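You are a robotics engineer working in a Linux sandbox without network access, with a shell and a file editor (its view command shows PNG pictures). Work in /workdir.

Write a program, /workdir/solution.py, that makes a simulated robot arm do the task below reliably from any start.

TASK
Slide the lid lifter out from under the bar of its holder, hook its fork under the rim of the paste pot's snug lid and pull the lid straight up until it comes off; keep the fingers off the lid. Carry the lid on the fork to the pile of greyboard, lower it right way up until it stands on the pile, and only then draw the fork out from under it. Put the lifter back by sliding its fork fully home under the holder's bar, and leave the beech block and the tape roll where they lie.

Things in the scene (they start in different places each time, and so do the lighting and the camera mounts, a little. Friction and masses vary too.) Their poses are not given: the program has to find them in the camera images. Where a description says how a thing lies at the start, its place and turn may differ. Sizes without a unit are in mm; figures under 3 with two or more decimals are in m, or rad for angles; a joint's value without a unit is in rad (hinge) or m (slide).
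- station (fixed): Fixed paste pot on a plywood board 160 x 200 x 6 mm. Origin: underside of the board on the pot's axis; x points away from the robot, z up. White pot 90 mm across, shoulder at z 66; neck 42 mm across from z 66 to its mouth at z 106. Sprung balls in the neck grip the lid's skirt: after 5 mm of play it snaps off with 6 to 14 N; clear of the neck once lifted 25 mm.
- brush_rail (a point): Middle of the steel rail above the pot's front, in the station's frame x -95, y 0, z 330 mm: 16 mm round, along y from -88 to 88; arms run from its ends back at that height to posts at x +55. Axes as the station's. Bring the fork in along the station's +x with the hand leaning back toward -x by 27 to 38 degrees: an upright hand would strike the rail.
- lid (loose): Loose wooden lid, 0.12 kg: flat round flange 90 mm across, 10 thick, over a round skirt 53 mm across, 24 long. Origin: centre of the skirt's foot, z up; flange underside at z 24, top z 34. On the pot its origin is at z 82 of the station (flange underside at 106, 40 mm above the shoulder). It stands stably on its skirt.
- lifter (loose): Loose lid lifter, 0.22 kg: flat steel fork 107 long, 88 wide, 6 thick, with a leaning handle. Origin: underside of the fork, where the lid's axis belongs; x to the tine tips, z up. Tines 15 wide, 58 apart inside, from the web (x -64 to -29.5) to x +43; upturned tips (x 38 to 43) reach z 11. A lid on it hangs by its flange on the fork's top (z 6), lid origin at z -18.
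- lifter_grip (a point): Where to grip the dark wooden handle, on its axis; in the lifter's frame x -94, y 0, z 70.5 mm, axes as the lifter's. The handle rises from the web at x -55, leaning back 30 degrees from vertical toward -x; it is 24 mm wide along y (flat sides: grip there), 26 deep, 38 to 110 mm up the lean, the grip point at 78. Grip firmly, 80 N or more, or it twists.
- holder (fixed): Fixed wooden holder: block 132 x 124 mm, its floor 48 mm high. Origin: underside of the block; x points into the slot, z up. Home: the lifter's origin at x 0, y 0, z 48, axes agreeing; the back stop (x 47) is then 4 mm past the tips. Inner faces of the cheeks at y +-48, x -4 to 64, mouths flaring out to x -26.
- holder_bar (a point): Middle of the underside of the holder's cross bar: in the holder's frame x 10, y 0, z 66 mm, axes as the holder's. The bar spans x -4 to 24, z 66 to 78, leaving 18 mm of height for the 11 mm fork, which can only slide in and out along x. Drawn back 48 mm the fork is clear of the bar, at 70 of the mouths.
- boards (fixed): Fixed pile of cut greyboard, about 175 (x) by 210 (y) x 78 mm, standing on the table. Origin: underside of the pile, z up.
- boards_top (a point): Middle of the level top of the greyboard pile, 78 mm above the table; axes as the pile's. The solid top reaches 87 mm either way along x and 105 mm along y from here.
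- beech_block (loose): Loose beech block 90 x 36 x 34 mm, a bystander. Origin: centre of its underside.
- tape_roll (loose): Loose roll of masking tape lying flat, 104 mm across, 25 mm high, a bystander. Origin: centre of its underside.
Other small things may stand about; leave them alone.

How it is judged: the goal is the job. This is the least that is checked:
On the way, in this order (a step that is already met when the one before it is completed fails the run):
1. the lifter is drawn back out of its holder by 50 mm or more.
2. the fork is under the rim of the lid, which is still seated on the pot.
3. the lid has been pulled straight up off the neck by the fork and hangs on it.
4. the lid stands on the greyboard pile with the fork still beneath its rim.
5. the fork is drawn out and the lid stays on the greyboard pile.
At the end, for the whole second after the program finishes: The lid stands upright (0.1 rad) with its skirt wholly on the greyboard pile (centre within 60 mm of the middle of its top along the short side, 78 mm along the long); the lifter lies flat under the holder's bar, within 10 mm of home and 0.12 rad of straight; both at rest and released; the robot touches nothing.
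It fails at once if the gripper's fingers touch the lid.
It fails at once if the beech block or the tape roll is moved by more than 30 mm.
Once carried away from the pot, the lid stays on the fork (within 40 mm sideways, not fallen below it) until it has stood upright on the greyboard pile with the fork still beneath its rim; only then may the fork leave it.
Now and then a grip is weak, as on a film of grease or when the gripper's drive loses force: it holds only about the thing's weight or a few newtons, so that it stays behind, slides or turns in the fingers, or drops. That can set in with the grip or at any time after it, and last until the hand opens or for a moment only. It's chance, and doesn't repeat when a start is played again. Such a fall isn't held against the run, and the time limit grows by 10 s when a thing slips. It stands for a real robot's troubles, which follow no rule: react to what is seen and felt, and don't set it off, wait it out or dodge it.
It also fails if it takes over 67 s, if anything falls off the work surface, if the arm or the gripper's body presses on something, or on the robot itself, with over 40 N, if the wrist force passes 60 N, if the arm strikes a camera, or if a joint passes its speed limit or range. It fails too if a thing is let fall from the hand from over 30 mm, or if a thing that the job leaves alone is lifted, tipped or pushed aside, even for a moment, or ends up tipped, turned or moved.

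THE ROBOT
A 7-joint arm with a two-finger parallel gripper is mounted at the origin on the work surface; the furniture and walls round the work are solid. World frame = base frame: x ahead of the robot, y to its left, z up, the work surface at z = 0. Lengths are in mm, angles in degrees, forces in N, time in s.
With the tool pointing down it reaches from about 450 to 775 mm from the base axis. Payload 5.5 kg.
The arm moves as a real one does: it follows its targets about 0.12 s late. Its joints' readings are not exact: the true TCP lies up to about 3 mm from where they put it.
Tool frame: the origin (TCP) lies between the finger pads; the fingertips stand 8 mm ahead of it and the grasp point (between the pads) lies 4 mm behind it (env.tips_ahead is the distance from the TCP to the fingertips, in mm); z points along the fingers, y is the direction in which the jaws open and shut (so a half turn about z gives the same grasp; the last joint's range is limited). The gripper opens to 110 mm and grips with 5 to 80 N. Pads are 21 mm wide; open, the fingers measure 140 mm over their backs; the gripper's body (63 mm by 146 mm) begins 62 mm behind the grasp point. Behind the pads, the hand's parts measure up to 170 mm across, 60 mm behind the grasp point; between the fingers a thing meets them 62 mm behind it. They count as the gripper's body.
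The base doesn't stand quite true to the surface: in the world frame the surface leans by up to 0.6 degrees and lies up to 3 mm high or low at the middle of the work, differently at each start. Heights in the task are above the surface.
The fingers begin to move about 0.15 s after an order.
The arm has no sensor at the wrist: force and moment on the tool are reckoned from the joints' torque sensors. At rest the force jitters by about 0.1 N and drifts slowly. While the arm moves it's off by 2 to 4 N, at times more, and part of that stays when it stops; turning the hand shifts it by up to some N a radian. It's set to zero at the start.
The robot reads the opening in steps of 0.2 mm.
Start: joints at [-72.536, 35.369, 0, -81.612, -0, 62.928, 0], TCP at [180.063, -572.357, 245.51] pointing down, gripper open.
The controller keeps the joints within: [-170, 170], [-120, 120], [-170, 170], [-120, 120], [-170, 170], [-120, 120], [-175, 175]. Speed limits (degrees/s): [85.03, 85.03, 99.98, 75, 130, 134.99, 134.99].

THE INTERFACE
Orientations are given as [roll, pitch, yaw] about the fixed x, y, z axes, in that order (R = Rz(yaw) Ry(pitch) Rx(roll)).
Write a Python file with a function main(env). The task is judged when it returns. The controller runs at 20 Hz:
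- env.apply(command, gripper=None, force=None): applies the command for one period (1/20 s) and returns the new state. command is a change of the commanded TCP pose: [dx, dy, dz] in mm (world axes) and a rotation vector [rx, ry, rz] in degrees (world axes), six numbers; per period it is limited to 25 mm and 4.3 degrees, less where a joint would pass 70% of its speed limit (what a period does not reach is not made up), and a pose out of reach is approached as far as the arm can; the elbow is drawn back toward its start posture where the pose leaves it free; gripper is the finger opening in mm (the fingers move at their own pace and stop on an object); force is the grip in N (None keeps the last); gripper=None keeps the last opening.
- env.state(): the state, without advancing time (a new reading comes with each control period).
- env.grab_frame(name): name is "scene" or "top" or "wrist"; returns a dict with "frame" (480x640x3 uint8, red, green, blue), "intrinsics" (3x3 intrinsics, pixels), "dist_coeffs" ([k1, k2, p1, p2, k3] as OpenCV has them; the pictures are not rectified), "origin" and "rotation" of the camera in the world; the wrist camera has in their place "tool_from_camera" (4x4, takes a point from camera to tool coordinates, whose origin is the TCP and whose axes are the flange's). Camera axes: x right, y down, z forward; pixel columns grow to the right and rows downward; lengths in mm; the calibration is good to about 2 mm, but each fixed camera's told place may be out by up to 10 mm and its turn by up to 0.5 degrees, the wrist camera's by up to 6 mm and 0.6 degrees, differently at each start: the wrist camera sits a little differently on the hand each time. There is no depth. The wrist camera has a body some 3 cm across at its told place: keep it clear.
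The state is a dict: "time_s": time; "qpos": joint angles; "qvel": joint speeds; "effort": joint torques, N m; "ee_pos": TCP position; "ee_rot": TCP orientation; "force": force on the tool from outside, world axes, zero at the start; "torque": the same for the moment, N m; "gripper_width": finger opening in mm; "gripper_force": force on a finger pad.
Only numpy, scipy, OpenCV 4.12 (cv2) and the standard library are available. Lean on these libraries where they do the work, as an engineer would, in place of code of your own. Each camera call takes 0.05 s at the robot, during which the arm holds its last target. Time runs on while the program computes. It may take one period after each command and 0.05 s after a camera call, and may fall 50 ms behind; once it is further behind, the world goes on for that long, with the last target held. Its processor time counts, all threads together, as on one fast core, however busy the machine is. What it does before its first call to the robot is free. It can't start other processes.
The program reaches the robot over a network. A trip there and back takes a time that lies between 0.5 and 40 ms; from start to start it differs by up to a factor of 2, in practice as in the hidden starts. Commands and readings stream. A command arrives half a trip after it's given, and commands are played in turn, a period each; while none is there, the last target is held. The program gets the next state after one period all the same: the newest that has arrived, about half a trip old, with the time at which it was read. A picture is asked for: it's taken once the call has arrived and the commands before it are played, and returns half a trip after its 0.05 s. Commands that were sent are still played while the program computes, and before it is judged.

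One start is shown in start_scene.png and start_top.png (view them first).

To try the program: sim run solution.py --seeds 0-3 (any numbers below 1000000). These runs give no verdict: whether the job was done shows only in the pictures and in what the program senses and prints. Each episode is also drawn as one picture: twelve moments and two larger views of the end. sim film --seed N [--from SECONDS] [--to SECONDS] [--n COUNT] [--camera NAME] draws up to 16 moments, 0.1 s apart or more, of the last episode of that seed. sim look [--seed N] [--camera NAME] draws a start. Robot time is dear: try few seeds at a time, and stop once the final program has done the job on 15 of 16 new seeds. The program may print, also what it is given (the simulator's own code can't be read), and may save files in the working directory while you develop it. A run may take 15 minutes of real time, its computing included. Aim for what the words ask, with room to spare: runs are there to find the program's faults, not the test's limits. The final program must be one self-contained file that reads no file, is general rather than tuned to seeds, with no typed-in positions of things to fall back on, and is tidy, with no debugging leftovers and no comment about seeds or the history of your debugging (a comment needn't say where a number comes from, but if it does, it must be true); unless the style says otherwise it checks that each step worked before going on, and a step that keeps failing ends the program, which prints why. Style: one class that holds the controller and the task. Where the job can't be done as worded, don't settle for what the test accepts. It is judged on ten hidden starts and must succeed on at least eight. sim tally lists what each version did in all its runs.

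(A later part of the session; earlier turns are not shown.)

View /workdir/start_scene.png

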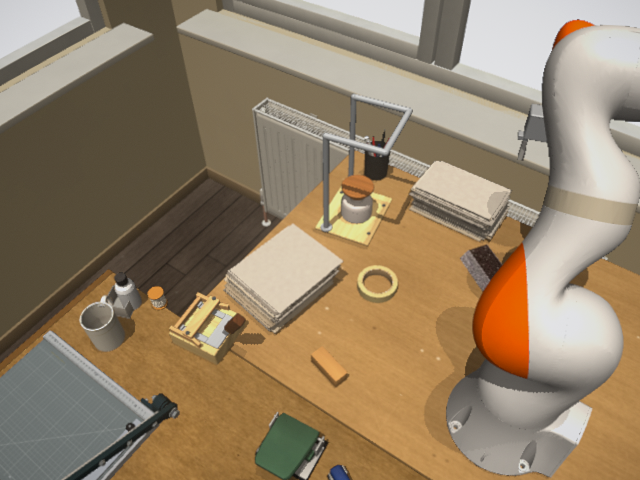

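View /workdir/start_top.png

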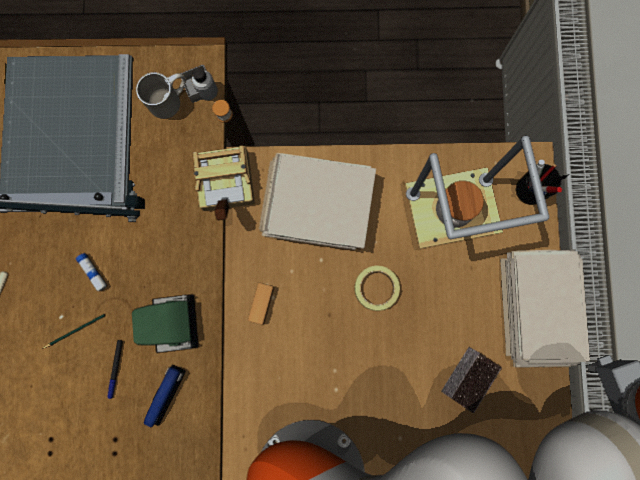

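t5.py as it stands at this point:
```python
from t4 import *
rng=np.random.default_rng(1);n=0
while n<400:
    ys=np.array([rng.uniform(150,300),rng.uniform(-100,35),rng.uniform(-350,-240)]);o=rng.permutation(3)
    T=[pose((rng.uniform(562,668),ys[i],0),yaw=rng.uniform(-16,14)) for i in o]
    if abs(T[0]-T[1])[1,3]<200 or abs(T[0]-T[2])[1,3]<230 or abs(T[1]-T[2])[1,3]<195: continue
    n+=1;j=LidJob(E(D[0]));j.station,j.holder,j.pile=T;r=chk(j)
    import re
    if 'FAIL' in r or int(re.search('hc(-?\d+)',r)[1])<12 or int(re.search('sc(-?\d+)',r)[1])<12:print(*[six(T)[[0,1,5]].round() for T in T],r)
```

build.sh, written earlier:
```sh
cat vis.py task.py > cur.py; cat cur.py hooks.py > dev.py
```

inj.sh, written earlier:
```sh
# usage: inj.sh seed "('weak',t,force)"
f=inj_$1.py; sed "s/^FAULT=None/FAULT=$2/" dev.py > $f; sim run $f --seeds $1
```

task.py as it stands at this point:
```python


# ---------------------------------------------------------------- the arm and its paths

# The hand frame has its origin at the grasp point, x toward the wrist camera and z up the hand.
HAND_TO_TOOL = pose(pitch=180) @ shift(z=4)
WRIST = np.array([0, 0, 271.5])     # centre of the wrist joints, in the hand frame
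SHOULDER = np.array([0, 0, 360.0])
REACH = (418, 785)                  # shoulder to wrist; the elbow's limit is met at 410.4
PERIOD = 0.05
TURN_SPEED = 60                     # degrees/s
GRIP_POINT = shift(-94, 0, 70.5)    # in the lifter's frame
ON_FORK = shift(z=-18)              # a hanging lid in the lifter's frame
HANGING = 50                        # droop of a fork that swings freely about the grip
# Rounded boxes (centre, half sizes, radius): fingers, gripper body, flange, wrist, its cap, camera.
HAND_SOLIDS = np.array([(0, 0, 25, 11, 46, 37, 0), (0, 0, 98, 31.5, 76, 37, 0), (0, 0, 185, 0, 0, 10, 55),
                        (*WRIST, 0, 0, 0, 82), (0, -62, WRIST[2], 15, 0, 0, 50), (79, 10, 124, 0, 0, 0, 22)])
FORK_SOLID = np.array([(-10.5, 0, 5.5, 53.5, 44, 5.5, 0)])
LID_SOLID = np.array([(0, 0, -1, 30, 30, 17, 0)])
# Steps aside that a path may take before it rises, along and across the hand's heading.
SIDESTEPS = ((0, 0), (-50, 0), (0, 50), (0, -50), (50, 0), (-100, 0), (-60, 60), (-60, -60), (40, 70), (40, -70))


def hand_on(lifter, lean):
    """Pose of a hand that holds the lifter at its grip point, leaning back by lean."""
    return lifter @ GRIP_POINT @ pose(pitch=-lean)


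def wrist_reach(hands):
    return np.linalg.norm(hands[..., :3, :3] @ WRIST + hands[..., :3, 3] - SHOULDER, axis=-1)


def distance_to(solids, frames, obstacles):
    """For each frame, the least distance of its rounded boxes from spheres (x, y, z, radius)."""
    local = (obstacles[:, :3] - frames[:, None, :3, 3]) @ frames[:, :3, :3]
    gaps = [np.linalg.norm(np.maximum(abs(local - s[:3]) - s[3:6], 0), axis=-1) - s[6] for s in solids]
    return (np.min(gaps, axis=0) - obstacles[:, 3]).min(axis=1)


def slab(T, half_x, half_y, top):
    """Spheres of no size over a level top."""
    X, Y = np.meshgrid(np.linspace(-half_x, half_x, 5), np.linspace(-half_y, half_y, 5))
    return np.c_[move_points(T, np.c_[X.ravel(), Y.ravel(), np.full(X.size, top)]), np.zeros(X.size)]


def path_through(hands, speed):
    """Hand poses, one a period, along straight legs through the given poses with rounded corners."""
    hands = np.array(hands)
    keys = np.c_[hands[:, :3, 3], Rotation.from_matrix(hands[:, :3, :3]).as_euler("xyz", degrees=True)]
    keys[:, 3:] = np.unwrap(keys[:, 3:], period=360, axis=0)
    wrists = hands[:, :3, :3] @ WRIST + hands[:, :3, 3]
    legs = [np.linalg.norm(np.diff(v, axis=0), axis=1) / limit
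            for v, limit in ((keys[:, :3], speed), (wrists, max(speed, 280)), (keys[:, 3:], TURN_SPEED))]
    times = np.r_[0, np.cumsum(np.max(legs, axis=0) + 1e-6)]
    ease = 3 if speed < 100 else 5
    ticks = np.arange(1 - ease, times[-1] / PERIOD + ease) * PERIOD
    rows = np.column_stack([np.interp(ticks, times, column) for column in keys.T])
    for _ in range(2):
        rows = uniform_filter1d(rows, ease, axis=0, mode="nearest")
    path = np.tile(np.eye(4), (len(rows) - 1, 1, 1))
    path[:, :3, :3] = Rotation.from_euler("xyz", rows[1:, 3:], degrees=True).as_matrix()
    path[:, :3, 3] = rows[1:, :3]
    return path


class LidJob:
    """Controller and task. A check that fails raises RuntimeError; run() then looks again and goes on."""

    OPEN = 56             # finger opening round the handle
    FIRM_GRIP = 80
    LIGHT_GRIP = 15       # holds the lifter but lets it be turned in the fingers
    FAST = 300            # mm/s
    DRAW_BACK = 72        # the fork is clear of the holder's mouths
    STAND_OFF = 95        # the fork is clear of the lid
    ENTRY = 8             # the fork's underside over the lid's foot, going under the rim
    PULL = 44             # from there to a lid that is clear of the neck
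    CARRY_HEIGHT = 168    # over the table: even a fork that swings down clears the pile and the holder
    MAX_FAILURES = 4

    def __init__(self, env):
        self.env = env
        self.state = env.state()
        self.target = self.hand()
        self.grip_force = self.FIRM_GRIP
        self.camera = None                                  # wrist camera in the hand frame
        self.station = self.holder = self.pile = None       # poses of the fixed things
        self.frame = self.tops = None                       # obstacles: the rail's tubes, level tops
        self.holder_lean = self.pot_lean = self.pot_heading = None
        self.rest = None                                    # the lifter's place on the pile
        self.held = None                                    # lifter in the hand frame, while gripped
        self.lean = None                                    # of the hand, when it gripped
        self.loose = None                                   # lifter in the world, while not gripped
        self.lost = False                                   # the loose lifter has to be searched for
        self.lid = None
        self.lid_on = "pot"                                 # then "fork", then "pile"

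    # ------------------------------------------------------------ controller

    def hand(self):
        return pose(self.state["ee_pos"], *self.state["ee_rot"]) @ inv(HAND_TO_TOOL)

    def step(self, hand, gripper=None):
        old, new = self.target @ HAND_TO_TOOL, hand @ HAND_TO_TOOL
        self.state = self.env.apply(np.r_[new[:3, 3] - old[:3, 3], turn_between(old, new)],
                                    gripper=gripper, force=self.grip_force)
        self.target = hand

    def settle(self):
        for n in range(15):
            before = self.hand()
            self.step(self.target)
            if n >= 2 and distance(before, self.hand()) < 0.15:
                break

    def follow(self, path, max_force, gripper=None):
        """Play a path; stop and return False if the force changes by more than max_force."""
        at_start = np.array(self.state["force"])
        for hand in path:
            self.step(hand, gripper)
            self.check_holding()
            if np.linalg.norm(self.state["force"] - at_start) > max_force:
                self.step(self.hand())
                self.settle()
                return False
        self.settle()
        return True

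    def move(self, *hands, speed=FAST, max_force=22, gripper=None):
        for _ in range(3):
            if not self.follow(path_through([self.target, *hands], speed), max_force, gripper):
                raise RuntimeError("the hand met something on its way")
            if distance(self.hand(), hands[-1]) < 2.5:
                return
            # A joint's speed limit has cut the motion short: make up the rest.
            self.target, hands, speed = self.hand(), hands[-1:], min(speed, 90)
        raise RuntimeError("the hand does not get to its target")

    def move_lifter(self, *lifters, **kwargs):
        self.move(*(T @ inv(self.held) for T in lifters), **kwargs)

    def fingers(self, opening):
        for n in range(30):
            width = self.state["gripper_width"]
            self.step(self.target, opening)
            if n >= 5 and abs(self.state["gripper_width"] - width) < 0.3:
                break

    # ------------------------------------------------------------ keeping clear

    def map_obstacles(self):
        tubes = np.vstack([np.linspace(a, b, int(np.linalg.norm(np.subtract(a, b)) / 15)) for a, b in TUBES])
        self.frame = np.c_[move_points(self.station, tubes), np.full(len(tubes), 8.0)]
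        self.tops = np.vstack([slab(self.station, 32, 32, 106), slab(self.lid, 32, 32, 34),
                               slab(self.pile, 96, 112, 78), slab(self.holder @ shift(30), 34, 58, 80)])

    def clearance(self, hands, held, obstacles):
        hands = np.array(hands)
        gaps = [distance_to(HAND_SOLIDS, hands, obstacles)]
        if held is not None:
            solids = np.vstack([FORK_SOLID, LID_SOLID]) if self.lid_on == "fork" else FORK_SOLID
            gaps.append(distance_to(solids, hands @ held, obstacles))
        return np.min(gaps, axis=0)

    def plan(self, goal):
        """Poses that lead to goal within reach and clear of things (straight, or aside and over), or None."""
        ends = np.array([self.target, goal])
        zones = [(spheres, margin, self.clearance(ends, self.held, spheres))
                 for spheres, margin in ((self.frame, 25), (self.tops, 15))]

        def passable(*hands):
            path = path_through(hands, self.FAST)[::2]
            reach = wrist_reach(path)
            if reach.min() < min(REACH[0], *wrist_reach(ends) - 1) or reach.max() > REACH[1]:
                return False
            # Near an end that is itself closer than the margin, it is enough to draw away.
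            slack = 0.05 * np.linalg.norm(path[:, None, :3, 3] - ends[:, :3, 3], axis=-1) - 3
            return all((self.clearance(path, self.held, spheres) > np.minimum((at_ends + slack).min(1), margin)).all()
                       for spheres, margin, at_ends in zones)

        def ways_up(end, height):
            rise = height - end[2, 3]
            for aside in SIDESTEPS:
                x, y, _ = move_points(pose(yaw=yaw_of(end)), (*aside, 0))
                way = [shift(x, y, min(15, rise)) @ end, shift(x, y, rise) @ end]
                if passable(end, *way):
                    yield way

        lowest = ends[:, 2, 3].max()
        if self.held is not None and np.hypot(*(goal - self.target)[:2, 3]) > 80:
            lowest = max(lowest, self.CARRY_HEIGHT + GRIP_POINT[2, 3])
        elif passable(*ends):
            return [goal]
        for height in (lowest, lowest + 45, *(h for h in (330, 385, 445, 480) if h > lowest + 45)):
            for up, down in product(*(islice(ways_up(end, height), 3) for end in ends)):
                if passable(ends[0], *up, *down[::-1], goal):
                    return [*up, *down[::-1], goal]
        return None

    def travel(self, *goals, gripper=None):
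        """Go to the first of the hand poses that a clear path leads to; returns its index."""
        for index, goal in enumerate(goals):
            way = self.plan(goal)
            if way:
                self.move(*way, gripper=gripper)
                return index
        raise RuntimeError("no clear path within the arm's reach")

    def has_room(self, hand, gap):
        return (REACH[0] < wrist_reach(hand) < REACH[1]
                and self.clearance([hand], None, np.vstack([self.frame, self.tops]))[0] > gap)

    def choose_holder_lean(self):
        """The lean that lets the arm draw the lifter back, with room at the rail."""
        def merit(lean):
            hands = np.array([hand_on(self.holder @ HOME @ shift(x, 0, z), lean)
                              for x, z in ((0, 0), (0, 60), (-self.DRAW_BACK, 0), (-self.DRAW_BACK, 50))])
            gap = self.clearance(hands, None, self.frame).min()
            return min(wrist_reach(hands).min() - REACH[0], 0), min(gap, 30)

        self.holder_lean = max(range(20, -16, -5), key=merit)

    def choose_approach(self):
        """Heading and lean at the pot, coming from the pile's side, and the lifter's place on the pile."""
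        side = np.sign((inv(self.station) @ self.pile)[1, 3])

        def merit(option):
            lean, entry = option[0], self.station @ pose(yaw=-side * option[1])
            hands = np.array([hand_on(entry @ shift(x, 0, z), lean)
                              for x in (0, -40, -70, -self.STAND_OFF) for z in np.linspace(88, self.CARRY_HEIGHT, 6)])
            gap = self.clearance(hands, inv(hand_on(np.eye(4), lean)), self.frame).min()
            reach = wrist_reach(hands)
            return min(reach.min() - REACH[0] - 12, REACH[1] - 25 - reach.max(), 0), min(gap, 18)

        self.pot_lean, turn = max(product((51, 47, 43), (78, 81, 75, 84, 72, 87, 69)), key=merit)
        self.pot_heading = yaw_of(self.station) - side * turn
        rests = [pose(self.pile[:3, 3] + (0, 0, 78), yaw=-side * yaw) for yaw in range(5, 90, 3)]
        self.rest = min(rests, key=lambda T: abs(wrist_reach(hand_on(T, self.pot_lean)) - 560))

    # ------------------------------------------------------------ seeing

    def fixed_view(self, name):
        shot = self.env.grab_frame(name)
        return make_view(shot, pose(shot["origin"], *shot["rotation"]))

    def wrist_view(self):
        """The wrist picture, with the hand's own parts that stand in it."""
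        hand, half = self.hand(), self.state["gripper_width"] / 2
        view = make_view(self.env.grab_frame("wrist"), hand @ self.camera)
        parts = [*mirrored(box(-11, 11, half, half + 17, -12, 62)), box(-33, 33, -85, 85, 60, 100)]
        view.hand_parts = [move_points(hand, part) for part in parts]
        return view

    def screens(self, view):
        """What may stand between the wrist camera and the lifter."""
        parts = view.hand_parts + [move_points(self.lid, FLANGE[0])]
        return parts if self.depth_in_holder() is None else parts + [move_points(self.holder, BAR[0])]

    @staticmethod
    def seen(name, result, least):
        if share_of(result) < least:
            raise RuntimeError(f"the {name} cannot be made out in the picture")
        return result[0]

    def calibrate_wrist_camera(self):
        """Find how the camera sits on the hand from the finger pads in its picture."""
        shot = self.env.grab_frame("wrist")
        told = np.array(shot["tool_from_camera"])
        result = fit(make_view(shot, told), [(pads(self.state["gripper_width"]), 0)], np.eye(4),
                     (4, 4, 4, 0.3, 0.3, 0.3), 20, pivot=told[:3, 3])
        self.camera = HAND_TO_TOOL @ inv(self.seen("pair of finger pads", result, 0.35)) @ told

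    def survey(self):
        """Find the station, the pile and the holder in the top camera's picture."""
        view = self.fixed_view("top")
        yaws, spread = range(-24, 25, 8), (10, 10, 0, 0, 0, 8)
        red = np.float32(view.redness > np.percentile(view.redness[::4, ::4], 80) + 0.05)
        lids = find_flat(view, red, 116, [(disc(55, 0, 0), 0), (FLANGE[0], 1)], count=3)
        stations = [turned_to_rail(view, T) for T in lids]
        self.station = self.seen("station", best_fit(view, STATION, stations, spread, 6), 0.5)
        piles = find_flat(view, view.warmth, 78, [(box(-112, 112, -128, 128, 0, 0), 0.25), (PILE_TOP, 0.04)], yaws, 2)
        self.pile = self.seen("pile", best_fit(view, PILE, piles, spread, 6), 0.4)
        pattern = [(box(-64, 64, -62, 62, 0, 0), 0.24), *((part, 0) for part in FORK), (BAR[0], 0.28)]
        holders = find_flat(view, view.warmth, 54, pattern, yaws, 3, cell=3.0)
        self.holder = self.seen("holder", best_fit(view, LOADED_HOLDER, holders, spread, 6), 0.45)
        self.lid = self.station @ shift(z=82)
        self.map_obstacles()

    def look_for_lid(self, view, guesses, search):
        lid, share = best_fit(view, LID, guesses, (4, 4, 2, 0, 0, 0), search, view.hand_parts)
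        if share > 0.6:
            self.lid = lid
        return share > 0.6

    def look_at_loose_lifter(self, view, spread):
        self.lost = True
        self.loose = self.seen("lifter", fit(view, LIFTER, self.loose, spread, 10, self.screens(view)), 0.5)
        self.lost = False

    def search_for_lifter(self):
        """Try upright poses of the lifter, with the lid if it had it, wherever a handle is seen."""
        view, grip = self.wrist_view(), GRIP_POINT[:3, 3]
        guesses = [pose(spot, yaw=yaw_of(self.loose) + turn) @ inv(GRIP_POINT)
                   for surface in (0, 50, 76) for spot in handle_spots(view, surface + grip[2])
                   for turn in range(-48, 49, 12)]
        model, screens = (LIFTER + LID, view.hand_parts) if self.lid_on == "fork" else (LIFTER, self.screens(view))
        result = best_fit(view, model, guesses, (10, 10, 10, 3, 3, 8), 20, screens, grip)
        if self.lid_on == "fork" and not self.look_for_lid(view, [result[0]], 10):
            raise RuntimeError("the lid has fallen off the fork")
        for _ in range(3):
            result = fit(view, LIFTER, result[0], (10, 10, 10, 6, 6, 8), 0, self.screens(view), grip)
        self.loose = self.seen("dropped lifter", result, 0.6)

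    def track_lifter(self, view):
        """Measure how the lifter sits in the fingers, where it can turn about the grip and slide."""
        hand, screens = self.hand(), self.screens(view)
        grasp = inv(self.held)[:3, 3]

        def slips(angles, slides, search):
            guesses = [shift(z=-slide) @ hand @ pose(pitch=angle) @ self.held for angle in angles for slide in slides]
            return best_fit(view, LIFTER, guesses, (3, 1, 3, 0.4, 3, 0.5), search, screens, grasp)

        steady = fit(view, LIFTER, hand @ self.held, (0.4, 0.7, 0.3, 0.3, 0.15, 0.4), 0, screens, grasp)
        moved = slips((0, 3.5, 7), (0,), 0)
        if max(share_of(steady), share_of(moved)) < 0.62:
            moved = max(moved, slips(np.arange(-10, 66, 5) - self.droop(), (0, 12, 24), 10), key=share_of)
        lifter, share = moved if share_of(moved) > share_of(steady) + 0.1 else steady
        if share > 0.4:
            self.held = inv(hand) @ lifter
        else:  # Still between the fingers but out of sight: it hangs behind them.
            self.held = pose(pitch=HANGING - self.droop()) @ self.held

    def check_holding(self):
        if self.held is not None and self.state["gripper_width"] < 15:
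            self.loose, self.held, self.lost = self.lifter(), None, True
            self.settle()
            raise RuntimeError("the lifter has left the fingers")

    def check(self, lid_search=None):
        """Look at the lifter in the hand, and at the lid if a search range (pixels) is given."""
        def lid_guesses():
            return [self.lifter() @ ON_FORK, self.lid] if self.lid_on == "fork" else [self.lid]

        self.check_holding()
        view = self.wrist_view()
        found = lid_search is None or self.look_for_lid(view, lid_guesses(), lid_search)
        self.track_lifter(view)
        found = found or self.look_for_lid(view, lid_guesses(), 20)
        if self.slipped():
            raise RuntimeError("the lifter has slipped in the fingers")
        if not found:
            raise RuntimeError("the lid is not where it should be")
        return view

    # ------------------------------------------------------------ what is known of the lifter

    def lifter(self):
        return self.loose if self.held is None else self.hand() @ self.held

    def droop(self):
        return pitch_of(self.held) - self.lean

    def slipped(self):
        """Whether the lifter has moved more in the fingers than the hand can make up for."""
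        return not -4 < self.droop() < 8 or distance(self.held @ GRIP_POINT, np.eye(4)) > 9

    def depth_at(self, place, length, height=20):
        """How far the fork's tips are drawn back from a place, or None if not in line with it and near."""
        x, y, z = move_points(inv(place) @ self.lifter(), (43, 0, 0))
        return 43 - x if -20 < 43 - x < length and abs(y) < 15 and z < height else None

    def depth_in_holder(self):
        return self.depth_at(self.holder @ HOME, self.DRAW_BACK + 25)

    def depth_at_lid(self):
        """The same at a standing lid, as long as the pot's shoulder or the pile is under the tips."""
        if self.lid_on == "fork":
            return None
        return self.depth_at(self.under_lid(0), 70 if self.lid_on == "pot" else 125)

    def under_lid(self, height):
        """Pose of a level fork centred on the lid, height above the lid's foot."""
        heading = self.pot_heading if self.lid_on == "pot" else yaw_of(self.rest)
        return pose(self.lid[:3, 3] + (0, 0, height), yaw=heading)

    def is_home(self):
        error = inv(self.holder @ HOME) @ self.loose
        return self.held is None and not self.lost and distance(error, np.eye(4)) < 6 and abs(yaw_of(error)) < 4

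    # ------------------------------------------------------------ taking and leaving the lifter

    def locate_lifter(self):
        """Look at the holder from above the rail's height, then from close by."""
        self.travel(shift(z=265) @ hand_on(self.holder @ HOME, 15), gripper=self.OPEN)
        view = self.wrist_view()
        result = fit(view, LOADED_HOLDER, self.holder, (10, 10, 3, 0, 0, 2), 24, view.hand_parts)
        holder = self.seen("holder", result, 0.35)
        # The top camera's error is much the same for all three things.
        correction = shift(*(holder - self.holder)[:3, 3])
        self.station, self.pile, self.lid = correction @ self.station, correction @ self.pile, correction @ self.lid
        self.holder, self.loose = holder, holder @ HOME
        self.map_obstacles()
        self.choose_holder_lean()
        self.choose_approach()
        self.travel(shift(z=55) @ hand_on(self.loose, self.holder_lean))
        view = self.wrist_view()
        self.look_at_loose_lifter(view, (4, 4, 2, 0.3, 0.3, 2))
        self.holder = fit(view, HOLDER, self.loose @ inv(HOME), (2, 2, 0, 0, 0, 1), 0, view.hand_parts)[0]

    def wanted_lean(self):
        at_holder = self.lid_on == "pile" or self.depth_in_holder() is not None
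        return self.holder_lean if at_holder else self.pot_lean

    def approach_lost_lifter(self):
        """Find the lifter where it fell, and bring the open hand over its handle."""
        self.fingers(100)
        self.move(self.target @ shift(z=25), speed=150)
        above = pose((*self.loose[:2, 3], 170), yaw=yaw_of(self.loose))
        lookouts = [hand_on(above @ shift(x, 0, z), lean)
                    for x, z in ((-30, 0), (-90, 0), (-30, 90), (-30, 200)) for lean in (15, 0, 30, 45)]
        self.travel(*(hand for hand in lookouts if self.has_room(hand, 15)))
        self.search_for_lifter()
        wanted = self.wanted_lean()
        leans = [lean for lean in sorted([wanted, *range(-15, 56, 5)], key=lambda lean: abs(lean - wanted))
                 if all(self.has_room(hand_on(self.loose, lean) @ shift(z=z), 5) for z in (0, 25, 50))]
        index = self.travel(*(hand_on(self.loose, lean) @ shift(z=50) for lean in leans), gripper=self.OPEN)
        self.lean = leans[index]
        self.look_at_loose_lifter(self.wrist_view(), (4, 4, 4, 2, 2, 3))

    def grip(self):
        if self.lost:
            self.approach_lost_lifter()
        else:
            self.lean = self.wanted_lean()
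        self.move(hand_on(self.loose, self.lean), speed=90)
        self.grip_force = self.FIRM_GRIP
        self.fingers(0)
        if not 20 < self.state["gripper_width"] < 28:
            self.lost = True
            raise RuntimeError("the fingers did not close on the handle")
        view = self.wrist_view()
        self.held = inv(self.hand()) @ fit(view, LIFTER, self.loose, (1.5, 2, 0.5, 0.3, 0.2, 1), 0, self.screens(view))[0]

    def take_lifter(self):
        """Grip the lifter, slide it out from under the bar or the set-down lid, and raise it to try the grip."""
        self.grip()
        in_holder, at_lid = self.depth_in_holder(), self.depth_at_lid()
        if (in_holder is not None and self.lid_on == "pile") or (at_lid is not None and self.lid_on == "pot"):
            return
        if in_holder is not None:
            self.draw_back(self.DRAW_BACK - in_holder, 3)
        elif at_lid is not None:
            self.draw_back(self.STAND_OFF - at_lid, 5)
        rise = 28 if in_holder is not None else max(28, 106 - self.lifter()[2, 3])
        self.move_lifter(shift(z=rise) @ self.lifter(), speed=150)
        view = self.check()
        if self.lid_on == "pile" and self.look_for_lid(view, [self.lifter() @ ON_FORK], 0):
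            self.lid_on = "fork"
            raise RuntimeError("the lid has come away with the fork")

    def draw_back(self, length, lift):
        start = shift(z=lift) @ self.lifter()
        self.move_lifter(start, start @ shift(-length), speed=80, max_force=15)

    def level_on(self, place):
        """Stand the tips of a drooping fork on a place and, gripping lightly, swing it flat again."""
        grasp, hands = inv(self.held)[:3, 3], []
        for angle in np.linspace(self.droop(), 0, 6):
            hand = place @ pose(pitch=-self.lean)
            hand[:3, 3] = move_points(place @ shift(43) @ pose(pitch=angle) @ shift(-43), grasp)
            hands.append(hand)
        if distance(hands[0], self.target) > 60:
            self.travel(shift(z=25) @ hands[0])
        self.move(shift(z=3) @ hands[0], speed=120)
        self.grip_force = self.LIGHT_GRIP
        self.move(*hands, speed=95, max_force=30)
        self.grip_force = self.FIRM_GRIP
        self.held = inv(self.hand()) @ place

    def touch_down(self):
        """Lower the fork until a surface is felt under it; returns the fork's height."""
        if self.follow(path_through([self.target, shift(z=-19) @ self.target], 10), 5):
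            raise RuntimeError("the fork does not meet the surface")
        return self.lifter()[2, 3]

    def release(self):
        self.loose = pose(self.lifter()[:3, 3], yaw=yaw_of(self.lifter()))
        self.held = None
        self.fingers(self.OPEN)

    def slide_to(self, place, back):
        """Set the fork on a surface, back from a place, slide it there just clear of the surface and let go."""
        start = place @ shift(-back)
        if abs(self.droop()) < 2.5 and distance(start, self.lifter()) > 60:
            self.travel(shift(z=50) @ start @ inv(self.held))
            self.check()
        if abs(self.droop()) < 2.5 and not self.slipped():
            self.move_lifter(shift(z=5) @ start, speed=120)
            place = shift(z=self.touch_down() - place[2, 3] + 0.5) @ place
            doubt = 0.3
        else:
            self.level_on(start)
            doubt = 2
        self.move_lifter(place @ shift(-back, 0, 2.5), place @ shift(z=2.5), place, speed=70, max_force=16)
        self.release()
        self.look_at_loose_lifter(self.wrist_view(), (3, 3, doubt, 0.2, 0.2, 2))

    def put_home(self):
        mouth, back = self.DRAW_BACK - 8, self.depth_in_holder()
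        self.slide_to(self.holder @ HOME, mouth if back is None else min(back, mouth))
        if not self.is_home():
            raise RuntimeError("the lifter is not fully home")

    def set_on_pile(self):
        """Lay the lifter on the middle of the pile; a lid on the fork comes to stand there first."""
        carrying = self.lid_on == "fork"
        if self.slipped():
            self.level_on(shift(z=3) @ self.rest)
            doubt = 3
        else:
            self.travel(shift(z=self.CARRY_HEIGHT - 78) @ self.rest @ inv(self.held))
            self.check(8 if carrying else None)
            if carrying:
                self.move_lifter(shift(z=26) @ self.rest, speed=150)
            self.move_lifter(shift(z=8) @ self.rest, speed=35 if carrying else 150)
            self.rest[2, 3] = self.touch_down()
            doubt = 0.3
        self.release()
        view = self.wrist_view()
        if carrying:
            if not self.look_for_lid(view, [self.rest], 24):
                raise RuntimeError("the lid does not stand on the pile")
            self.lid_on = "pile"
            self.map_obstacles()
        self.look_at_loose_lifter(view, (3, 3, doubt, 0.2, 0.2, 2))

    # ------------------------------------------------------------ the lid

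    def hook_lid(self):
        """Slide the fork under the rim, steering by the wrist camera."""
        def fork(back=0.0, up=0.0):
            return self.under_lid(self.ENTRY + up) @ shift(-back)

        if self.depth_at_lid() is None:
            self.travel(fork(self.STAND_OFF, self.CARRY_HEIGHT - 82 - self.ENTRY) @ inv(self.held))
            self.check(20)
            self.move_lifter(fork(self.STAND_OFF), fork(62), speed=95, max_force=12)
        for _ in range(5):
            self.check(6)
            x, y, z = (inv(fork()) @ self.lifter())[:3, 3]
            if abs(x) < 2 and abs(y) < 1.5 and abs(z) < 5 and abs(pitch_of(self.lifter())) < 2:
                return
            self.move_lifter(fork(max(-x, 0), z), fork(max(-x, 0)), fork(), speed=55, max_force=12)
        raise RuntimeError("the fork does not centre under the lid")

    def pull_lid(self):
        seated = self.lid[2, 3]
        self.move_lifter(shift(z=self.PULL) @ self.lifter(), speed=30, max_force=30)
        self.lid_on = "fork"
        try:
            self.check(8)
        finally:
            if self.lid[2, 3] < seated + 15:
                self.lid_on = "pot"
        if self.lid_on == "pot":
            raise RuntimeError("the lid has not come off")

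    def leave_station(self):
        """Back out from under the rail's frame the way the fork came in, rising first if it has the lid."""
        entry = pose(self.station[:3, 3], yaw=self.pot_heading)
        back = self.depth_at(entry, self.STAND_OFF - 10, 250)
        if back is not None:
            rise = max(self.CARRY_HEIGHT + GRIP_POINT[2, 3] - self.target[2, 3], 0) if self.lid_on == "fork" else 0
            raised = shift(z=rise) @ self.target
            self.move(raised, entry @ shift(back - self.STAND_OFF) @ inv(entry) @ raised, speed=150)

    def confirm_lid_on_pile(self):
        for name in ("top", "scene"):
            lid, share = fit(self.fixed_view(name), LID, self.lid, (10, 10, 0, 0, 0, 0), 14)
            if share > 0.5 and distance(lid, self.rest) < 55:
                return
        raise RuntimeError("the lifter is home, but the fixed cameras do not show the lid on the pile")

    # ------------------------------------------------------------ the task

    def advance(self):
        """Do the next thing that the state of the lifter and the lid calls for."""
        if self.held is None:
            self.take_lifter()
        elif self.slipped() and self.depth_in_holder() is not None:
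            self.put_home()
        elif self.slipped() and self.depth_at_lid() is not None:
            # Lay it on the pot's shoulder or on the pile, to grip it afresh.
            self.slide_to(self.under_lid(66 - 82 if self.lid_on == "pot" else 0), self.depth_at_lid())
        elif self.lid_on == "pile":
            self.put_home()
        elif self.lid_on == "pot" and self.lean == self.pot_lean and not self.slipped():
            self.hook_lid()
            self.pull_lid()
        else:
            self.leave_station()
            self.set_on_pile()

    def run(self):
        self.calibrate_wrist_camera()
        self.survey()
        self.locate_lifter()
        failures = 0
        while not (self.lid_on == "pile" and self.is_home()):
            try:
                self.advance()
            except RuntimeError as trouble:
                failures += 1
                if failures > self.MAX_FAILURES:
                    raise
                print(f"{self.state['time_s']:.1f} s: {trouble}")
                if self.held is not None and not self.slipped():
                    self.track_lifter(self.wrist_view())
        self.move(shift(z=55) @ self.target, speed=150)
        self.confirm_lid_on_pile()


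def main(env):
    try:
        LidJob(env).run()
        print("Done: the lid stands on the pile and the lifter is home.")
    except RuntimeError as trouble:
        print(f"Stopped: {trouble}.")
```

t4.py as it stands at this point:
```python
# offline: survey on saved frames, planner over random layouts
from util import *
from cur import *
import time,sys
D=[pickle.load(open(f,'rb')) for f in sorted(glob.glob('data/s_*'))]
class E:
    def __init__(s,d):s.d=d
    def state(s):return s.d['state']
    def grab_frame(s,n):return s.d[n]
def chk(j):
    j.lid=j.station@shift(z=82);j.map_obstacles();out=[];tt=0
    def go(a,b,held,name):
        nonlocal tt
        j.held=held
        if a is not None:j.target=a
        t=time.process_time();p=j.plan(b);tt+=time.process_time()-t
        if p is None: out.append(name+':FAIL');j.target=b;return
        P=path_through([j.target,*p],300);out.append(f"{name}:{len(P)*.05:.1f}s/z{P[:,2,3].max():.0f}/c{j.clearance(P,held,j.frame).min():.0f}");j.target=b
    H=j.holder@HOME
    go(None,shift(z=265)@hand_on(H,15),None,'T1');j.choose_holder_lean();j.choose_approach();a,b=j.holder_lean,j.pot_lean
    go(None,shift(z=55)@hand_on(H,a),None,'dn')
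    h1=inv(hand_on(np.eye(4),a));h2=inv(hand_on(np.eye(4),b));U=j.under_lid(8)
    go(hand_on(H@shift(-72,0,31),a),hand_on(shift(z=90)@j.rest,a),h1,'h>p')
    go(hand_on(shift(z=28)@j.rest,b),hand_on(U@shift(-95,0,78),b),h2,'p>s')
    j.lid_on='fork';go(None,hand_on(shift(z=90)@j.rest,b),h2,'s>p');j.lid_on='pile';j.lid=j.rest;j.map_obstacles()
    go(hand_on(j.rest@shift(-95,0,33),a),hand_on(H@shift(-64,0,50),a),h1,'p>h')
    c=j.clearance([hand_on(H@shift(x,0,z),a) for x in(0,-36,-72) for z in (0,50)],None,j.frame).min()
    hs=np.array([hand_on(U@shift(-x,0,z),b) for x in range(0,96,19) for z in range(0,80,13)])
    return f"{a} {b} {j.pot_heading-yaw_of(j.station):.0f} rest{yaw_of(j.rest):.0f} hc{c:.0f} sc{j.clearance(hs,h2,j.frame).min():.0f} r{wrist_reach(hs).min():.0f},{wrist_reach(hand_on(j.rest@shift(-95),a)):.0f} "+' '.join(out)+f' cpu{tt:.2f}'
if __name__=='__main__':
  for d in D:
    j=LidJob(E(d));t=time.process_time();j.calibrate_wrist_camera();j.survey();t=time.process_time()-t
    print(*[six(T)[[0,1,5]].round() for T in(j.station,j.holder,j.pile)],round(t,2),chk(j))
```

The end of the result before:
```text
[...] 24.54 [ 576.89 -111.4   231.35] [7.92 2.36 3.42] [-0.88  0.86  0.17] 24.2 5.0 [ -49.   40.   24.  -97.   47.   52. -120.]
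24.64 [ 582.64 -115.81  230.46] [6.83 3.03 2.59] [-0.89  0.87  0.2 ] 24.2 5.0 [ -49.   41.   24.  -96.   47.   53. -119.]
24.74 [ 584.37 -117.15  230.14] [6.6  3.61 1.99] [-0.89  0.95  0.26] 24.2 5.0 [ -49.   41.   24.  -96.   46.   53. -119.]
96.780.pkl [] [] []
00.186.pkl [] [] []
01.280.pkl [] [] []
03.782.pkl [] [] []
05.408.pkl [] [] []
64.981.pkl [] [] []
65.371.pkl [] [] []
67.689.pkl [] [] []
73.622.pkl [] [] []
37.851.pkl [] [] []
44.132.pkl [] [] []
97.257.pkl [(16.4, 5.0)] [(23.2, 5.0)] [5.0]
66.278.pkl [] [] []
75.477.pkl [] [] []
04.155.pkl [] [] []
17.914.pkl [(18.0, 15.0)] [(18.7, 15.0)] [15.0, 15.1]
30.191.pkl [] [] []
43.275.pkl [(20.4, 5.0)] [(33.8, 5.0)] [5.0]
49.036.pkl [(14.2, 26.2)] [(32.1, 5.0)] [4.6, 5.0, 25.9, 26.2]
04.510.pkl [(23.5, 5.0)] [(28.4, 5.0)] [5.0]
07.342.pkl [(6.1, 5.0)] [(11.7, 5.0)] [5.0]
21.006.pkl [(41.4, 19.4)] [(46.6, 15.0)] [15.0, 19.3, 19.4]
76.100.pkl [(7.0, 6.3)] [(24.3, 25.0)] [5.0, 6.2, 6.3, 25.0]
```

```bash
cd /workdir; python3 - <<'E'
s=open('task.py').read()
def rep(a,b):
    global s
    assert s.count(a)==1,a
    s=s.replace(a,b)
rep("CARRY_HEIGHT = 168 ","CARRY_HEIGHT = 188 ")
rep("MAX_FAILURES = 4","MAX_FAILURES = 6")
rep('''        self.lean = None    ''','''        self.weak = False                                   # the pads' force has fallen off
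        self.lean = None    ''')
rep('''        if self.held is not None and self.state["gripper_width"] < 15:
            self.loose, self.held, self.lost = self.lifter(), None, True
            self.settle()
            raise RuntimeError("the lifter has left the fingers")
''','''        """Stop if the fingers are empty, or if they lose force and no lid is on its way to the pile."""
        if self.held is None:
            return
        if self.state["gripper_width"] < 15:
            self.loose, self.held, self.lost = self.lifter(), None, True
            self.settle()
            raise RuntimeError("the lifter has left the fingers")
        was_weak, self.weak = self.weak, self.state["gripper_force"] < 0.7 * self.FIRM_GRIP
        if self.weak and not was_weak and self.grip_force == self.FIRM_GRIP and self.lid_on != "fork":
            self.settle()
            raise RuntimeError("the grip has lost force")
''')
rep('''        """Whether the lifter has moved more in the fingers than the hand can make up for."""
        return not -4''','''        """Whether the grip is weak, or the lifter has moved more in it than the hand can make up for."""
        return self.weak or not -4''')
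rep('''    def is_home(self):''','''    def lies_safely(self):
        """Whether the fork is flat on the holder, the pile or the pot's shoulder, and would stay if let go."""
        places = [self.holder @ HOME, self.rest] + [self.under_lid(SHOULDER_LEVEL)] * (self.lid_on == "pot")
        return (self.lid_on != "fork" and abs(pitch_of(self.lifter())) < 3
                and any(self.depth_at(place, length, 6) is not None for place, length in zip(places, (30, 30, 6))))

    def is_home(self):''')
rep('''        view = self.wrist_view()
        self.held = inv(self.hand()) @ fit(view, LIFTER, self.loose, (1.5, 2, 0.5, 0.3, 0.2, 1), 0, self.screens(view))[0]
''','''        view = self.wrist_view()
        lifter, _ = fit(view, LIFTER, self.loose, (1.5, 2, 0.5, 0.3, 0.2, 1), 0, self.screens(view))
        self.held, self.weak = inv(self.hand()) @ lifter, False
''')
a=s.index("    def level_on");b=s.index("    def put_home")
s=s[:a]+'''    def level_on(self, place):
        """Stand the tips of a drooping fork on a place and, gripping lightly, swing it flat again."""
        grasp, hands = inv(self.held)[:3, 3], []
        for angle in np.linspace(self.droop(), 0, 6):
            hand = place @ pose(pitch=-self.lean)
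            hand[:3, 3] = move_points(place @ shift(43) @ pose(pitch=angle) @ shift(-43), grasp)
            hands.append(hand)
        if distance(hands[0], self.target) > 60:
            self.travel(shift(z=25) @ hands[0])
        self.move(shift(z=3) @ hands[0], speed=120)
        self.grip_force = self.LIGHT_GRIP
        try:
            self.move(*hands, speed=95, max_force=30)
        finally:
            self.grip_force = self.FIRM_GRIP
        self.held = inv(self.hand()) @ place

    def touch_down(self, depth):
        """Lower the fork, by depth at most, until a surface is felt under it; returns the fork's height."""
        if self.follow(path_through([self.target, shift(z=-depth) @ self.target], 10), 5):
            raise RuntimeError("the fork does not meet the surface")
        return self.lifter()[2, 3]

    def release(self):
        self.loose = pose(self.lifter()[:3, 3], yaw=yaw_of(self.lifter()))
        self.held = None
        self.fingers(self.OPEN)

    def hover(self, place):
        """Bring the fork over a place, if it is not there yet, and see how it sits in the fingers by then."""
        if distance(place, self.lifter()) > 60 and self.droop() < 8:
            self.travel(place @ inv(self.held))
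            self.track_lifter(self.wrist_view())

    def slide_to(self, place, back):
        """Set the fork on a surface, back from a place, slide it there just clear of the surface and let go."""
        start, doubt = place @ shift(-back), 2
        if distance(start, self.lifter()) > 60:
            self.hover(shift(z=50) @ start)
        if self.droop() < -2.5:
            # Pushed nose up: lifted level, it either stays so or sinks onto its tips.
            self.move_lifter(shift(z=6) @ start, speed=95)
            self.track_lifter(self.wrist_view())
            self.lean = min(self.lean, pitch_of(self.held))
        if self.droop() > 2.5 or self.slipped():
            self.level_on(start)
        else:
            self.move_lifter(shift(z=5) @ start, speed=120)
            place, doubt = shift(z=self.touch_down(11) - place[2, 3] + 0.5) @ place, 0.3
        self.move_lifter(place @ shift(-back, 0, 2.5), place @ shift(z=2.5), place, speed=70, max_force=16)
        self.release()
        self.look_at_loose_lifter(self.wrist_view(), (3, 3, doubt, 0.2, 0.2, 2))

'''+s[b:]
rep('''    def hover(self, place):
        """Bring the fork over a place, if it is not there yet, and see how it sits in the fingers by then."""
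        if distance(place, self.lifter()) > 60 and self.droop() < 8:
            self.travel(place @ inv(self.held))
            self.track_lifter(self.wrist_view())
''','''    def carry_to(self, place):
        """Carry a fork that is about level to a pose, and see how it sits in the fingers by then."""
        if self.droop() < 8:
            self.travel(place @ inv(self.held))
            self.track_lifter(self.wrist_view())
''')
rep("self.hover(shift(z=50) @ start)","self.carry_to(shift(z=50) @ start)")
rep('''        if self.slipped():
            self.level_on(shift(z=3) @ self.rest)
            doubt = 3
        else:
            self.travel(shift(z=self.CARRY_HEIGHT - 78) @ self.rest @ inv(self.held))
            self.check(8 if carrying else None)
''','''        if distance(self.rest, self.lifter()) > 60:
            self.carry_to(shift(z=self.CARRY_HEIGHT - 78) @ self.rest)
        if self.slipped():
            self.level_on(shift(z=3) @ self.rest)
            doubt = 3
        else:
''')
rep("self.touch_down()\n","self.touch_down(19)\n")
rep('''        seated = self.lid[2, 3]
        self.move_lifter(shift(z=self.PULL) @ self.lifter(), speed=30, max_force=30)
        self.lid_on = "fork"
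        try:
            self.check(8)
        finally:
            if self.lid[2, 3] < seated + 15:
                self.lid_on = "pot"
        if self.lid_on == "pot":
''','''        seated = self.lid
        try:
            self.move_lifter(shift(z=self.PULL) @ self.lifter(), speed=30, max_force=30)
        finally:
            if self.held is not None:
                view = self.wrist_view()
                self.look_for_lid(view, [self.lifter() @ ON_FORK, seated], 8)
                self.track_lifter(view)
                self.look_for_lid(view, [self.lifter() @ ON_FORK, self.lid], 8)
                if self.lid[2, 3] > seated[2, 3] + 15:
                    self.lid_on = "fork"
        if self.lid_on == "pot":
''')
rep('''        def lid_guesses():
            return [self.lifter() @ ON_FORK, self.lid] if self.lid_on == "fork" else [self.lid]

''','')
rep('''        found = lid_search is None or self.look_for_lid(view, lid_guesses(), lid_search)
        self.track_lifter(view)
        found = found or self.look_for_lid(view, lid_guesses(), 20)
''','''        found = lid_search is None or self.look_for_lid(view, [self.lid], lid_search)
        self.track_lifter(view)
''')
rep('''        parts = view.hand_parts + [move_points(self.lid, FLANGE[0])]
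''','''        lid = self.lifter() @ ON_FORK if self.lid_on == "fork" and self.held is not None else self.lid
        parts = view.hand_parts + [move_points(lid, FLANGE[0])]
''')
rep('''        elif self.slipped() and self.depth_in_holder() is not None:''','''        elif self.slipped() and self.lies_safely():
            self.release()
            self.look_at_loose_lifter(self.wrist_view(), (3, 3, 3, 0.2, 0.2, 2))
        elif self.slipped() and self.depth_in_holder() is not None:''')
rep("self.under_lid(66 - 82 if","self.under_lid(SHOULDER_LEVEL if")
rep("if self.held is not None and not self.slipped():","if self.held is not None:")
rep("HANGING = 50 ","SHOULDER_LEVEL = 66 - 82            # the pot's shoulder over the seated lid's foot\nHANGING = 50 ")
open('task.py','w').write(s)
s=open('t4.py').read()
s=s.replace("shift(z=90)","shift(z=110)").replace("0,78)","0,98)").replace("range(0,80,13)","range(0,99,14)");open('t4.py','w').write(s)
E
sh build.sh;python3 t5.py 2>/dev/null;  (sh inj.sh 5 "('weak',20.6,5)" > o1 &  sh inj.sh 9 "('weak',38.2,5)" > o2 & sh inj.sh 10 "('weak',35.5,5)" > o3 & sh inj.sh 8 "('weak',23.8,5)" > o4; wait); for o in o1 o2 o3 o4; do head -2 $o; grep ' s: ' $o; grep -B2 -A99 INJECT $o; done
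```

```text
[660. -36.  10.] [594. 169. -15.] [ 643. -274.   -9.] 15 51 72 rest29 hc107 sc4 r703,580 T1:3.2s/z384/c83 dn:1.2s/z383/c89 h>p:2.8s/z258/c39 p>s:1.8s/z258/c27 s>p:1.5s/z258/c25 p>h:3.4s/z259/c52 cpu0.03
[663. -44.   9.] [610. 203.   9.] [ 639. -309.   -0.] 10 51 72 rest23 hc68 sc4 r704,585 T1:3.2s/z384/c67 dn:1.2s/z383/c80 h>p:2.6s/z258/c36 p>s:1.9s/z258/c27 s>p:1.6s/z258/c25 p>h:2.9s/z259/c49 cpu0.03
[598. -57.  12.] [622. 246.  11.] [ 660. -325.   11.] 15 51 78 rest17 hc94 sc10 r700,577 T1:3.8s/z384/c41 dn:1.2s/z383/c119 h>p:4.0s/z445/c37 p>s:2.1s/z258/c20 s>p:1.8s/z258/c21 p>h:4.2s/z445/c36 cpu0.21
[ 568. -337.   13.] [587. 220.  -4.] [588. -53.   4.] 15 51 -84 rest-74 hc382 sc10 r439,555 T1:3.8s/z384/c117 dn:1.2s/z383/c392 h>p:2.0s/z258/c131 p>s:1.5s/z258/c9 s>p:1.5s/z258/c9 p>h:2.1s/z259/c226 cpu0.06
[ 583. -299.  -14.] [610. -76.  12.] [578. 196.  11.] 0 51 -81 rest-47 hc8 sc14 r610,563 T1:2.8s/z384/c37 dn:1.6s/z384/c18 h>p:2.2s/z258/c39 p>s:2.1s/z258/c16 s>p:1.8s/z258/c16 p>h:2.7s/z259/c23 cpu0.07
[644.  12.  14.] [616. 223. -14.] [ 641. -339.    3.] 20 51 75 rest17 hc103 sc7 r702,564 T1:3.4s/z383/c48 dn:1.2s/z383/c87 h>p:3.6s/z258/c30 p>s:2.1s/z258/c24 s>p:1.8s/z258/c21 p>h:3.7s/z303/c52 cpu0.04
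[663. -45.   3.] [593. 266.   9.] [ 662. -334.    0.] 15 51 78 rest17 hc129 sc10 r704,585 T1:3.8s/z384/c110 dn:1.2s/z383/c137 h>p:2.9s/z258/c29 p>s:2.0s/z258/c19 s>p:1.7s/z258/c19 p>h:3.1s/z259/c64 cpu0.05
[576. -50.   3.] [621. 151.  11.] [ 648. -329.  -12.] -5 51 81 rest20 hc7 sc14 r648,628 T1:3.5s/z384/c31 dn:1.6s/z384/c19 h>p:4.0s/z445/c26 p>s:2.0s/z258/c14 s>p:1.8s/z258/c15 p>h:3.6s/z304/c20 cpu0.21
[603. -93.  13.] [571. 278. -11.] [ 629. -328.  -13.] 20 51 72 rest20 hc242 sc4 r702,561 T1:4.0s/z384/c94 dn:1.2s/z383/c237 h>p:4.5s/z445/c37 p>s:2.0s/z258/c28 s>p:1.7s/z258/c28 p>h:4.8s/z445/c36 cpu0.18
[662. -57. -15.] [ 644. -335.   -5.] [591. 213.   8.] 20 51 -75 rest-44 hc123 sc7 r706,565 T1:2.0s/z383/c152 dn:1.2s/z383/c117 h>p:3.2s/z258/c33 p>s:1.7s/z258/c24 s>p:1.5s/z258/c24 p>h:3.4s/z259/c31 cpu0.04
[602. -55.  11.] [642. 190.  13.] [ 627. -312.   -3.] 15 51 78 rest23 hc31 sc10 r696,570 T1:3.7s/z384/c32 dn:1.2s/z383/c55 h>p:3.8s/z445/c37 p>s:2.0s/z258/c19 s>p:1.7s/z258/c19 p>h:4.0s/z445/c36 cpu0.26
[654. -22.   5.] [623. 299. -11.] [ 639. -305.   11.] 20 51 78 rest23 hc188 sc10 r699,564 T1:4.0s/z384/c97 dn:1.2s/z383/c177 h>p:3.2s/z258/c27 p>s:1.9s/z258/c20 s>p:1.6s/z258/c20 p>h:3.8s/z303/c69 cpu0.07
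[641. -79.  12.] [603. 195. -13.] [ 580. -315.   -1.] 20 51 69 rest29 hc160 sc2 r704,563 T1:3.3s/z384/c79 dn:1.2s/z383/c146 h>p:3.3s/z304/c51 p>s:1.6s/z258/c29 s>p:1.3s/z258/c29 p>h:4.5s/z445/c36 cpu0.10
[567. -53.  -9.] [658. 150.   7.] [ 592. -312.    7.] -10 51 81 rest29 hc8 sc14 r586,606 T1:3.6s/z384/c31 dn:1.7s/z384/c24 h>p:4.0s/z445/c28 p>s:1.6s/z258/c16 s>p:1.5s/z258/c14 p>h:4.3s/z445/c17 cpu0.21
[651.  10.  13.] [636. 260. -14.] [ 606. -248.   -9.] 20 51 75 rest35 hc135 sc7 r703,557 T1:3.6s/z384/c51 dn:1.2s/z383/c120 h>p:3.1s/z258/c27 p>s:1.7s/z258/c22 s>p:1.4s/z258/c22 p>h:3.7s/z303/c52 cpu0.04
[ 562. -284.   13.] [620. -50. -14.] [599. 164.  13.] 5 51 -84 rest-50 hc75 sc10 r441,569 T1:3.1s/z384/c41 dn:1.2s/z383/c85 h>p:1.7s/z258/c93 p>s:2.1s/z303/c12 s>p:1.6s/z258/c9 p>h:2.1s/z259/c91 cpu0.06
[620. -12. -13.] [ 600. -308.  -12.] [647. 294.  -9.] 20 51 -78 rest-23 hc126 sc10 r693,562 T1:2.0s/z383/c158 dn:1.2s/z383/c123 h>p:3.4s/z304/c27 p>s:2.0s/z258/c19 s>p:1.8s/z258/c20 p>h:3.5s/z303/c26 cpu0.07
[652. -56.  12.] [581. 267.  10.] [ 599. -297.   -3.] 10 51 69 rest29 hc140 sc2 r700,571 T1:3.8s/z384/c110 dn:1.2s/z383/c161 h>p:2.8s/z258/c41 p>s:1.6s/z258/c28 s>p:1.3s/z258/c28 p>h:3.5s/z303/c77 cpu0.04
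[618. -68.  13.] [646. 257. -13.] [ 637. -302.  -11.] 20 51 72 rest23 hc189 sc4 r698,561 T1:3.6s/z384/c40 dn:1.2s/z383/c182 h>p:3.8s/z304/c25 p>s:1.9s/z258/c27 s>p:1.6s/z258/c27 p>h:4.0s/z330/c31 cpu0.07
[634.  -7.  11.] [583. 290.   8.] [ 631. -252.   12.] 15 51 78 rest32 hc119 sc10 r702,568 T1:3.9s/z384/c85 dn:1.2s/z383/c134 h>p:2.9s/z258/c25 p>s:1.8s/z258/c20 s>p:1.6s/z258/c19 p>h:3.5s/z303/c60 cpu0.05
[659.  22.  13.] [650. 255. -14.] [ 587. -248.    8.] 20 51 75 rest38 hc116 sc7 r707,559 T1:3.6s/z384/c44 dn:1.2s/z383/c101 h>p:3.1s/z258/c33 p>s:1.7s/z258/c24 s>p:1.5s/z258/c24 p>h:3.8s/z303/c51 cpu0.04
[ 565. -344.   13.] [617. -47. -15.] [567. 281.   3.] 5 51 -84 rest-35 hc136 sc10 r436,566 T1:2.7s/z383/c50 dn:1.2s/z383/c150 h>p:2.0s/z258/c158 p>s:2.6s/z258/c11 s>p:2.1s/z258/c10 p>h:2.4s/z259/c155 cpu0.04
seed 5: ran (23.65 s, 0.97 s of it while the program computed)
  peaks (forces smoothed over 0.04 s; joint_speed as a share of its limit): {'wrist_N': 10.25, 'joint_speed': 0.64}
    21.0 s: the grip has lost force
    21.0 s: no clear path within the arm's reach
    21.0 s: no clear path within the arm's reach
    21.0 s: no clear path within the arm's reach
    21.0 s: no clear path within the arm's reach
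    21.0 s: no clear path within the arm's reach
     18.9 lid    0.62 [  95.4    5.  -107.    -0.    -0.    81. ]
     18.9 grip   0.86 [-0.1 -0.  -0.4  0.1  0.1 -0.1]
    INJECT ('weak', 20.6, 5) 20.6167
    21.0 s: the grip has lost force
     21.0 grip   0.83 [-1.9 -0.1 -3.3  0.1 34.9 -0.2]
    21.0 s: no clear path within the arm's reach
     21.0 grip   0.83 [-3.4 -0.4 -4.5  0.1 41.7 -0.2]
    21.0 s: no clear path within the arm's reach
     21.0 grip   0.83 [-3.5 -0.4 -4.5  0.1 41.7 -0.2]
    21.0 s: no clear path within the arm's reach
     21.0 grip   0.83 [-3.5 -0.4 -4.5  0.1 41.7 -0.2]
    21.0 s: no clear path within the arm's reach
     21.0 grip   0.83 [-3.5 -0.4 -4.5  0.1 41.7 -0.2]
    21.0 s: no clear path within the arm's reach
     21.0 grip   0.83 [-3.5 -0.4 -4.5  0.1 41.7 -0.2]
    Traceback (most recent call last):
      File "/workdir/inj_5.py", line 898, in advance
        self.set_on_pile()
        ~~~~~~~~~~~~~~~~^^
      File "/workdir/inj_5.py", line 810, in set_on_pile
        self.level_on(shift(z=3) @ self.rest)
        ~~~~~~~~~~~~~^^^^^^^^^^^^^^^^^^^^^^^^
      File "/workdir/inj_5.py", line 753, in level_on
        self.travel(shift(z=25) @ hands[0])
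        ~~~~~~~~~~~^^^^^^^^^^^^^^^^^^^^^^^^
      File "/workdir/inj_5.py", line 476, in travel
        raise RuntimeError("no clear path within the arm's reach")
    RuntimeError: no clear path within the arm's reach
    end 20.9667 [20, 51, np.float64(-87.48771927344373)] [ 640.6 -299.6   -6.5]
    data/r_1799222280.363.pkl
seed 5 drawn, picture: /workdir/pics/film_41_5.png
1 run
seed 9: ran (45.74 s, 0.84 s of it while the program computed)
  peaks (forces smoothed over 0.04 s; joint_speed as a share of its limit): {'wrist_N': 21.03, 'joint_speed': 0.67}
    39.2 s: the grip has lost force
     35.7 grip   0.81 [ 0.8 -0.   0.3 -0.3 -0.1 -0. ]
     35.7 lid    best 0.16 [ 95.    0.9 -34.5   0.3   0.1   0.2]
    INJECT ('weak', 38.2, 5) 38.225
     38.5 grip   0.97 [ 1.9  0.2  0.2 -0.2 23.7 -0. ]
    39.2 s: the grip has lost force
     39.2 grip   0.96 [ 1.9  0.2  0.2 -0.2 23.8 -0.1]
     43.3 loose  0.92 [ 1.5 -0.5 -0.5 -0.1 -0.1 -0.2]
    final lid [0.86] [ 1.4 -1.3 75.2] home [ 1.4 -0.6 -0.3  0.  -0.  -0.2]
    end 44.3667 [-5, 51, np.float64(-73.40199054554377)] [ 631.6 -261.9    7.6]
    data/r_1799222311.844.pkl
seed 9 drawn, picture: /workdir/pics/film_44_9.png
1 run
seed 10: ran (52.72 s, 0.27 s of it while the program computed)
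  peaks (forces smoothed over 0.04 s; joint_speed as a share of its limit): {'wrist_N': 13.96, 'joint_speed': 0.7}
    35.9 s: the grip has lost force
     35.3 grip   0.9 [ 0.1 -0.2  0.4  0.1 -0.1 -0.3]
     35.3 lid    best 0.16 [ 95.5   0.5 -34.9  -0.1  -0.1   0.2]
    INJECT ('weak', 35.5, 5) 35.5333
    35.9 s: the grip has lost force
     35.9 grip   0.64 [ 1.1 -0.  -1.2  0.2 16.7  0. ]
     40.2 loose  0.84 [ 2.8  0.7  1.2  0.1 -0.   0.4]
     43.7 grip   0.88 [-0.2 -0.2  0.6  0.  -0.2  0. ]
     43.7 lid    best 0.14 [ 95.2  -0.6 -34.5  -0.1  -0.   -0.4]
     46.4 grip   0.96 [ 0.  -0.   0.9  0.1 -0.4 -0. ]
     50.3 loose  0.92 [ 0.4 -0.1 -0.1  0.3 -0.  -0.1]
    final lid [0.86] [ 1.6 -1.2 76.8] home [ 0.3 -0.1  0.5 -0.  -0.  -0.1]
    end 51.3417 [0, 51, np.float64(-91.30285081658081)] [ 566.7 -332.4  -10.3]
    data/r_1799222309.993.pkl
seed 10 drawn, picture: /workdir/pics/film_43_10.png
1 run
seed 8: ran (46.83 s, 0.95 s of it while the program computed)
  peaks (forces smoothed over 0.04 s; joint_speed as a share of its limit): {'wrist_N': 11.18, 'joint_speed': 0.64}
    30.1 s: the lifter cannot be made out in the picture
     22.3 grip   0.82 [-0.2 -0.3  0.7  0.2 -0.5  0. ]
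     22.3 lid    0.95 [  2.8   1.4 -18.6   0.   -0.   -0. ]
    INJECT ('weak', 23.8, 5) 23.8083
     25.7 grip   0.0 [ 0.5 -0.3  0.6  0.2 50.   0. ]
     30.1 lid    0.93 [23.7 -0.7 -2.1  0.   0.  -0. ]
     30.1 loose  best 0.33 [-0.  0.  0.  0.  0. -0.]
    30.1 s: the lifter cannot be made out in the picture
     34.1 loose  0.74 [-0.6  0.2  7.3 -0.7 -0.5  0. ]
     38.1 grip   0.83 [ 0.8 -0.4  8.7 -0.2  2.1  0.1]
     38.1 lid    best 0.23 [ 96.7   0.4 -35.3  -0.4  -0.2   0.3]
     40.4 grip   0.97 [ 1.  -0.3  8.9 -0.3  1.9  0.2]
     44.4 loose  0.92 [-0.1  0.2 -0.  -0.1 -0.   0.1]
    final lid [0.86] [12.1 20.3 76.1] home [-0.2  0.3 -0.6  0.   0.1  0.1]
    end 45.4083 [20, 51, np.float64(89.12998595650963)] [616.  230.9   8.1]
    data/r_1799222318.325.pkl
seed 8 drawn, picture: /workdir/pics/film_42_8.png
1 run
```

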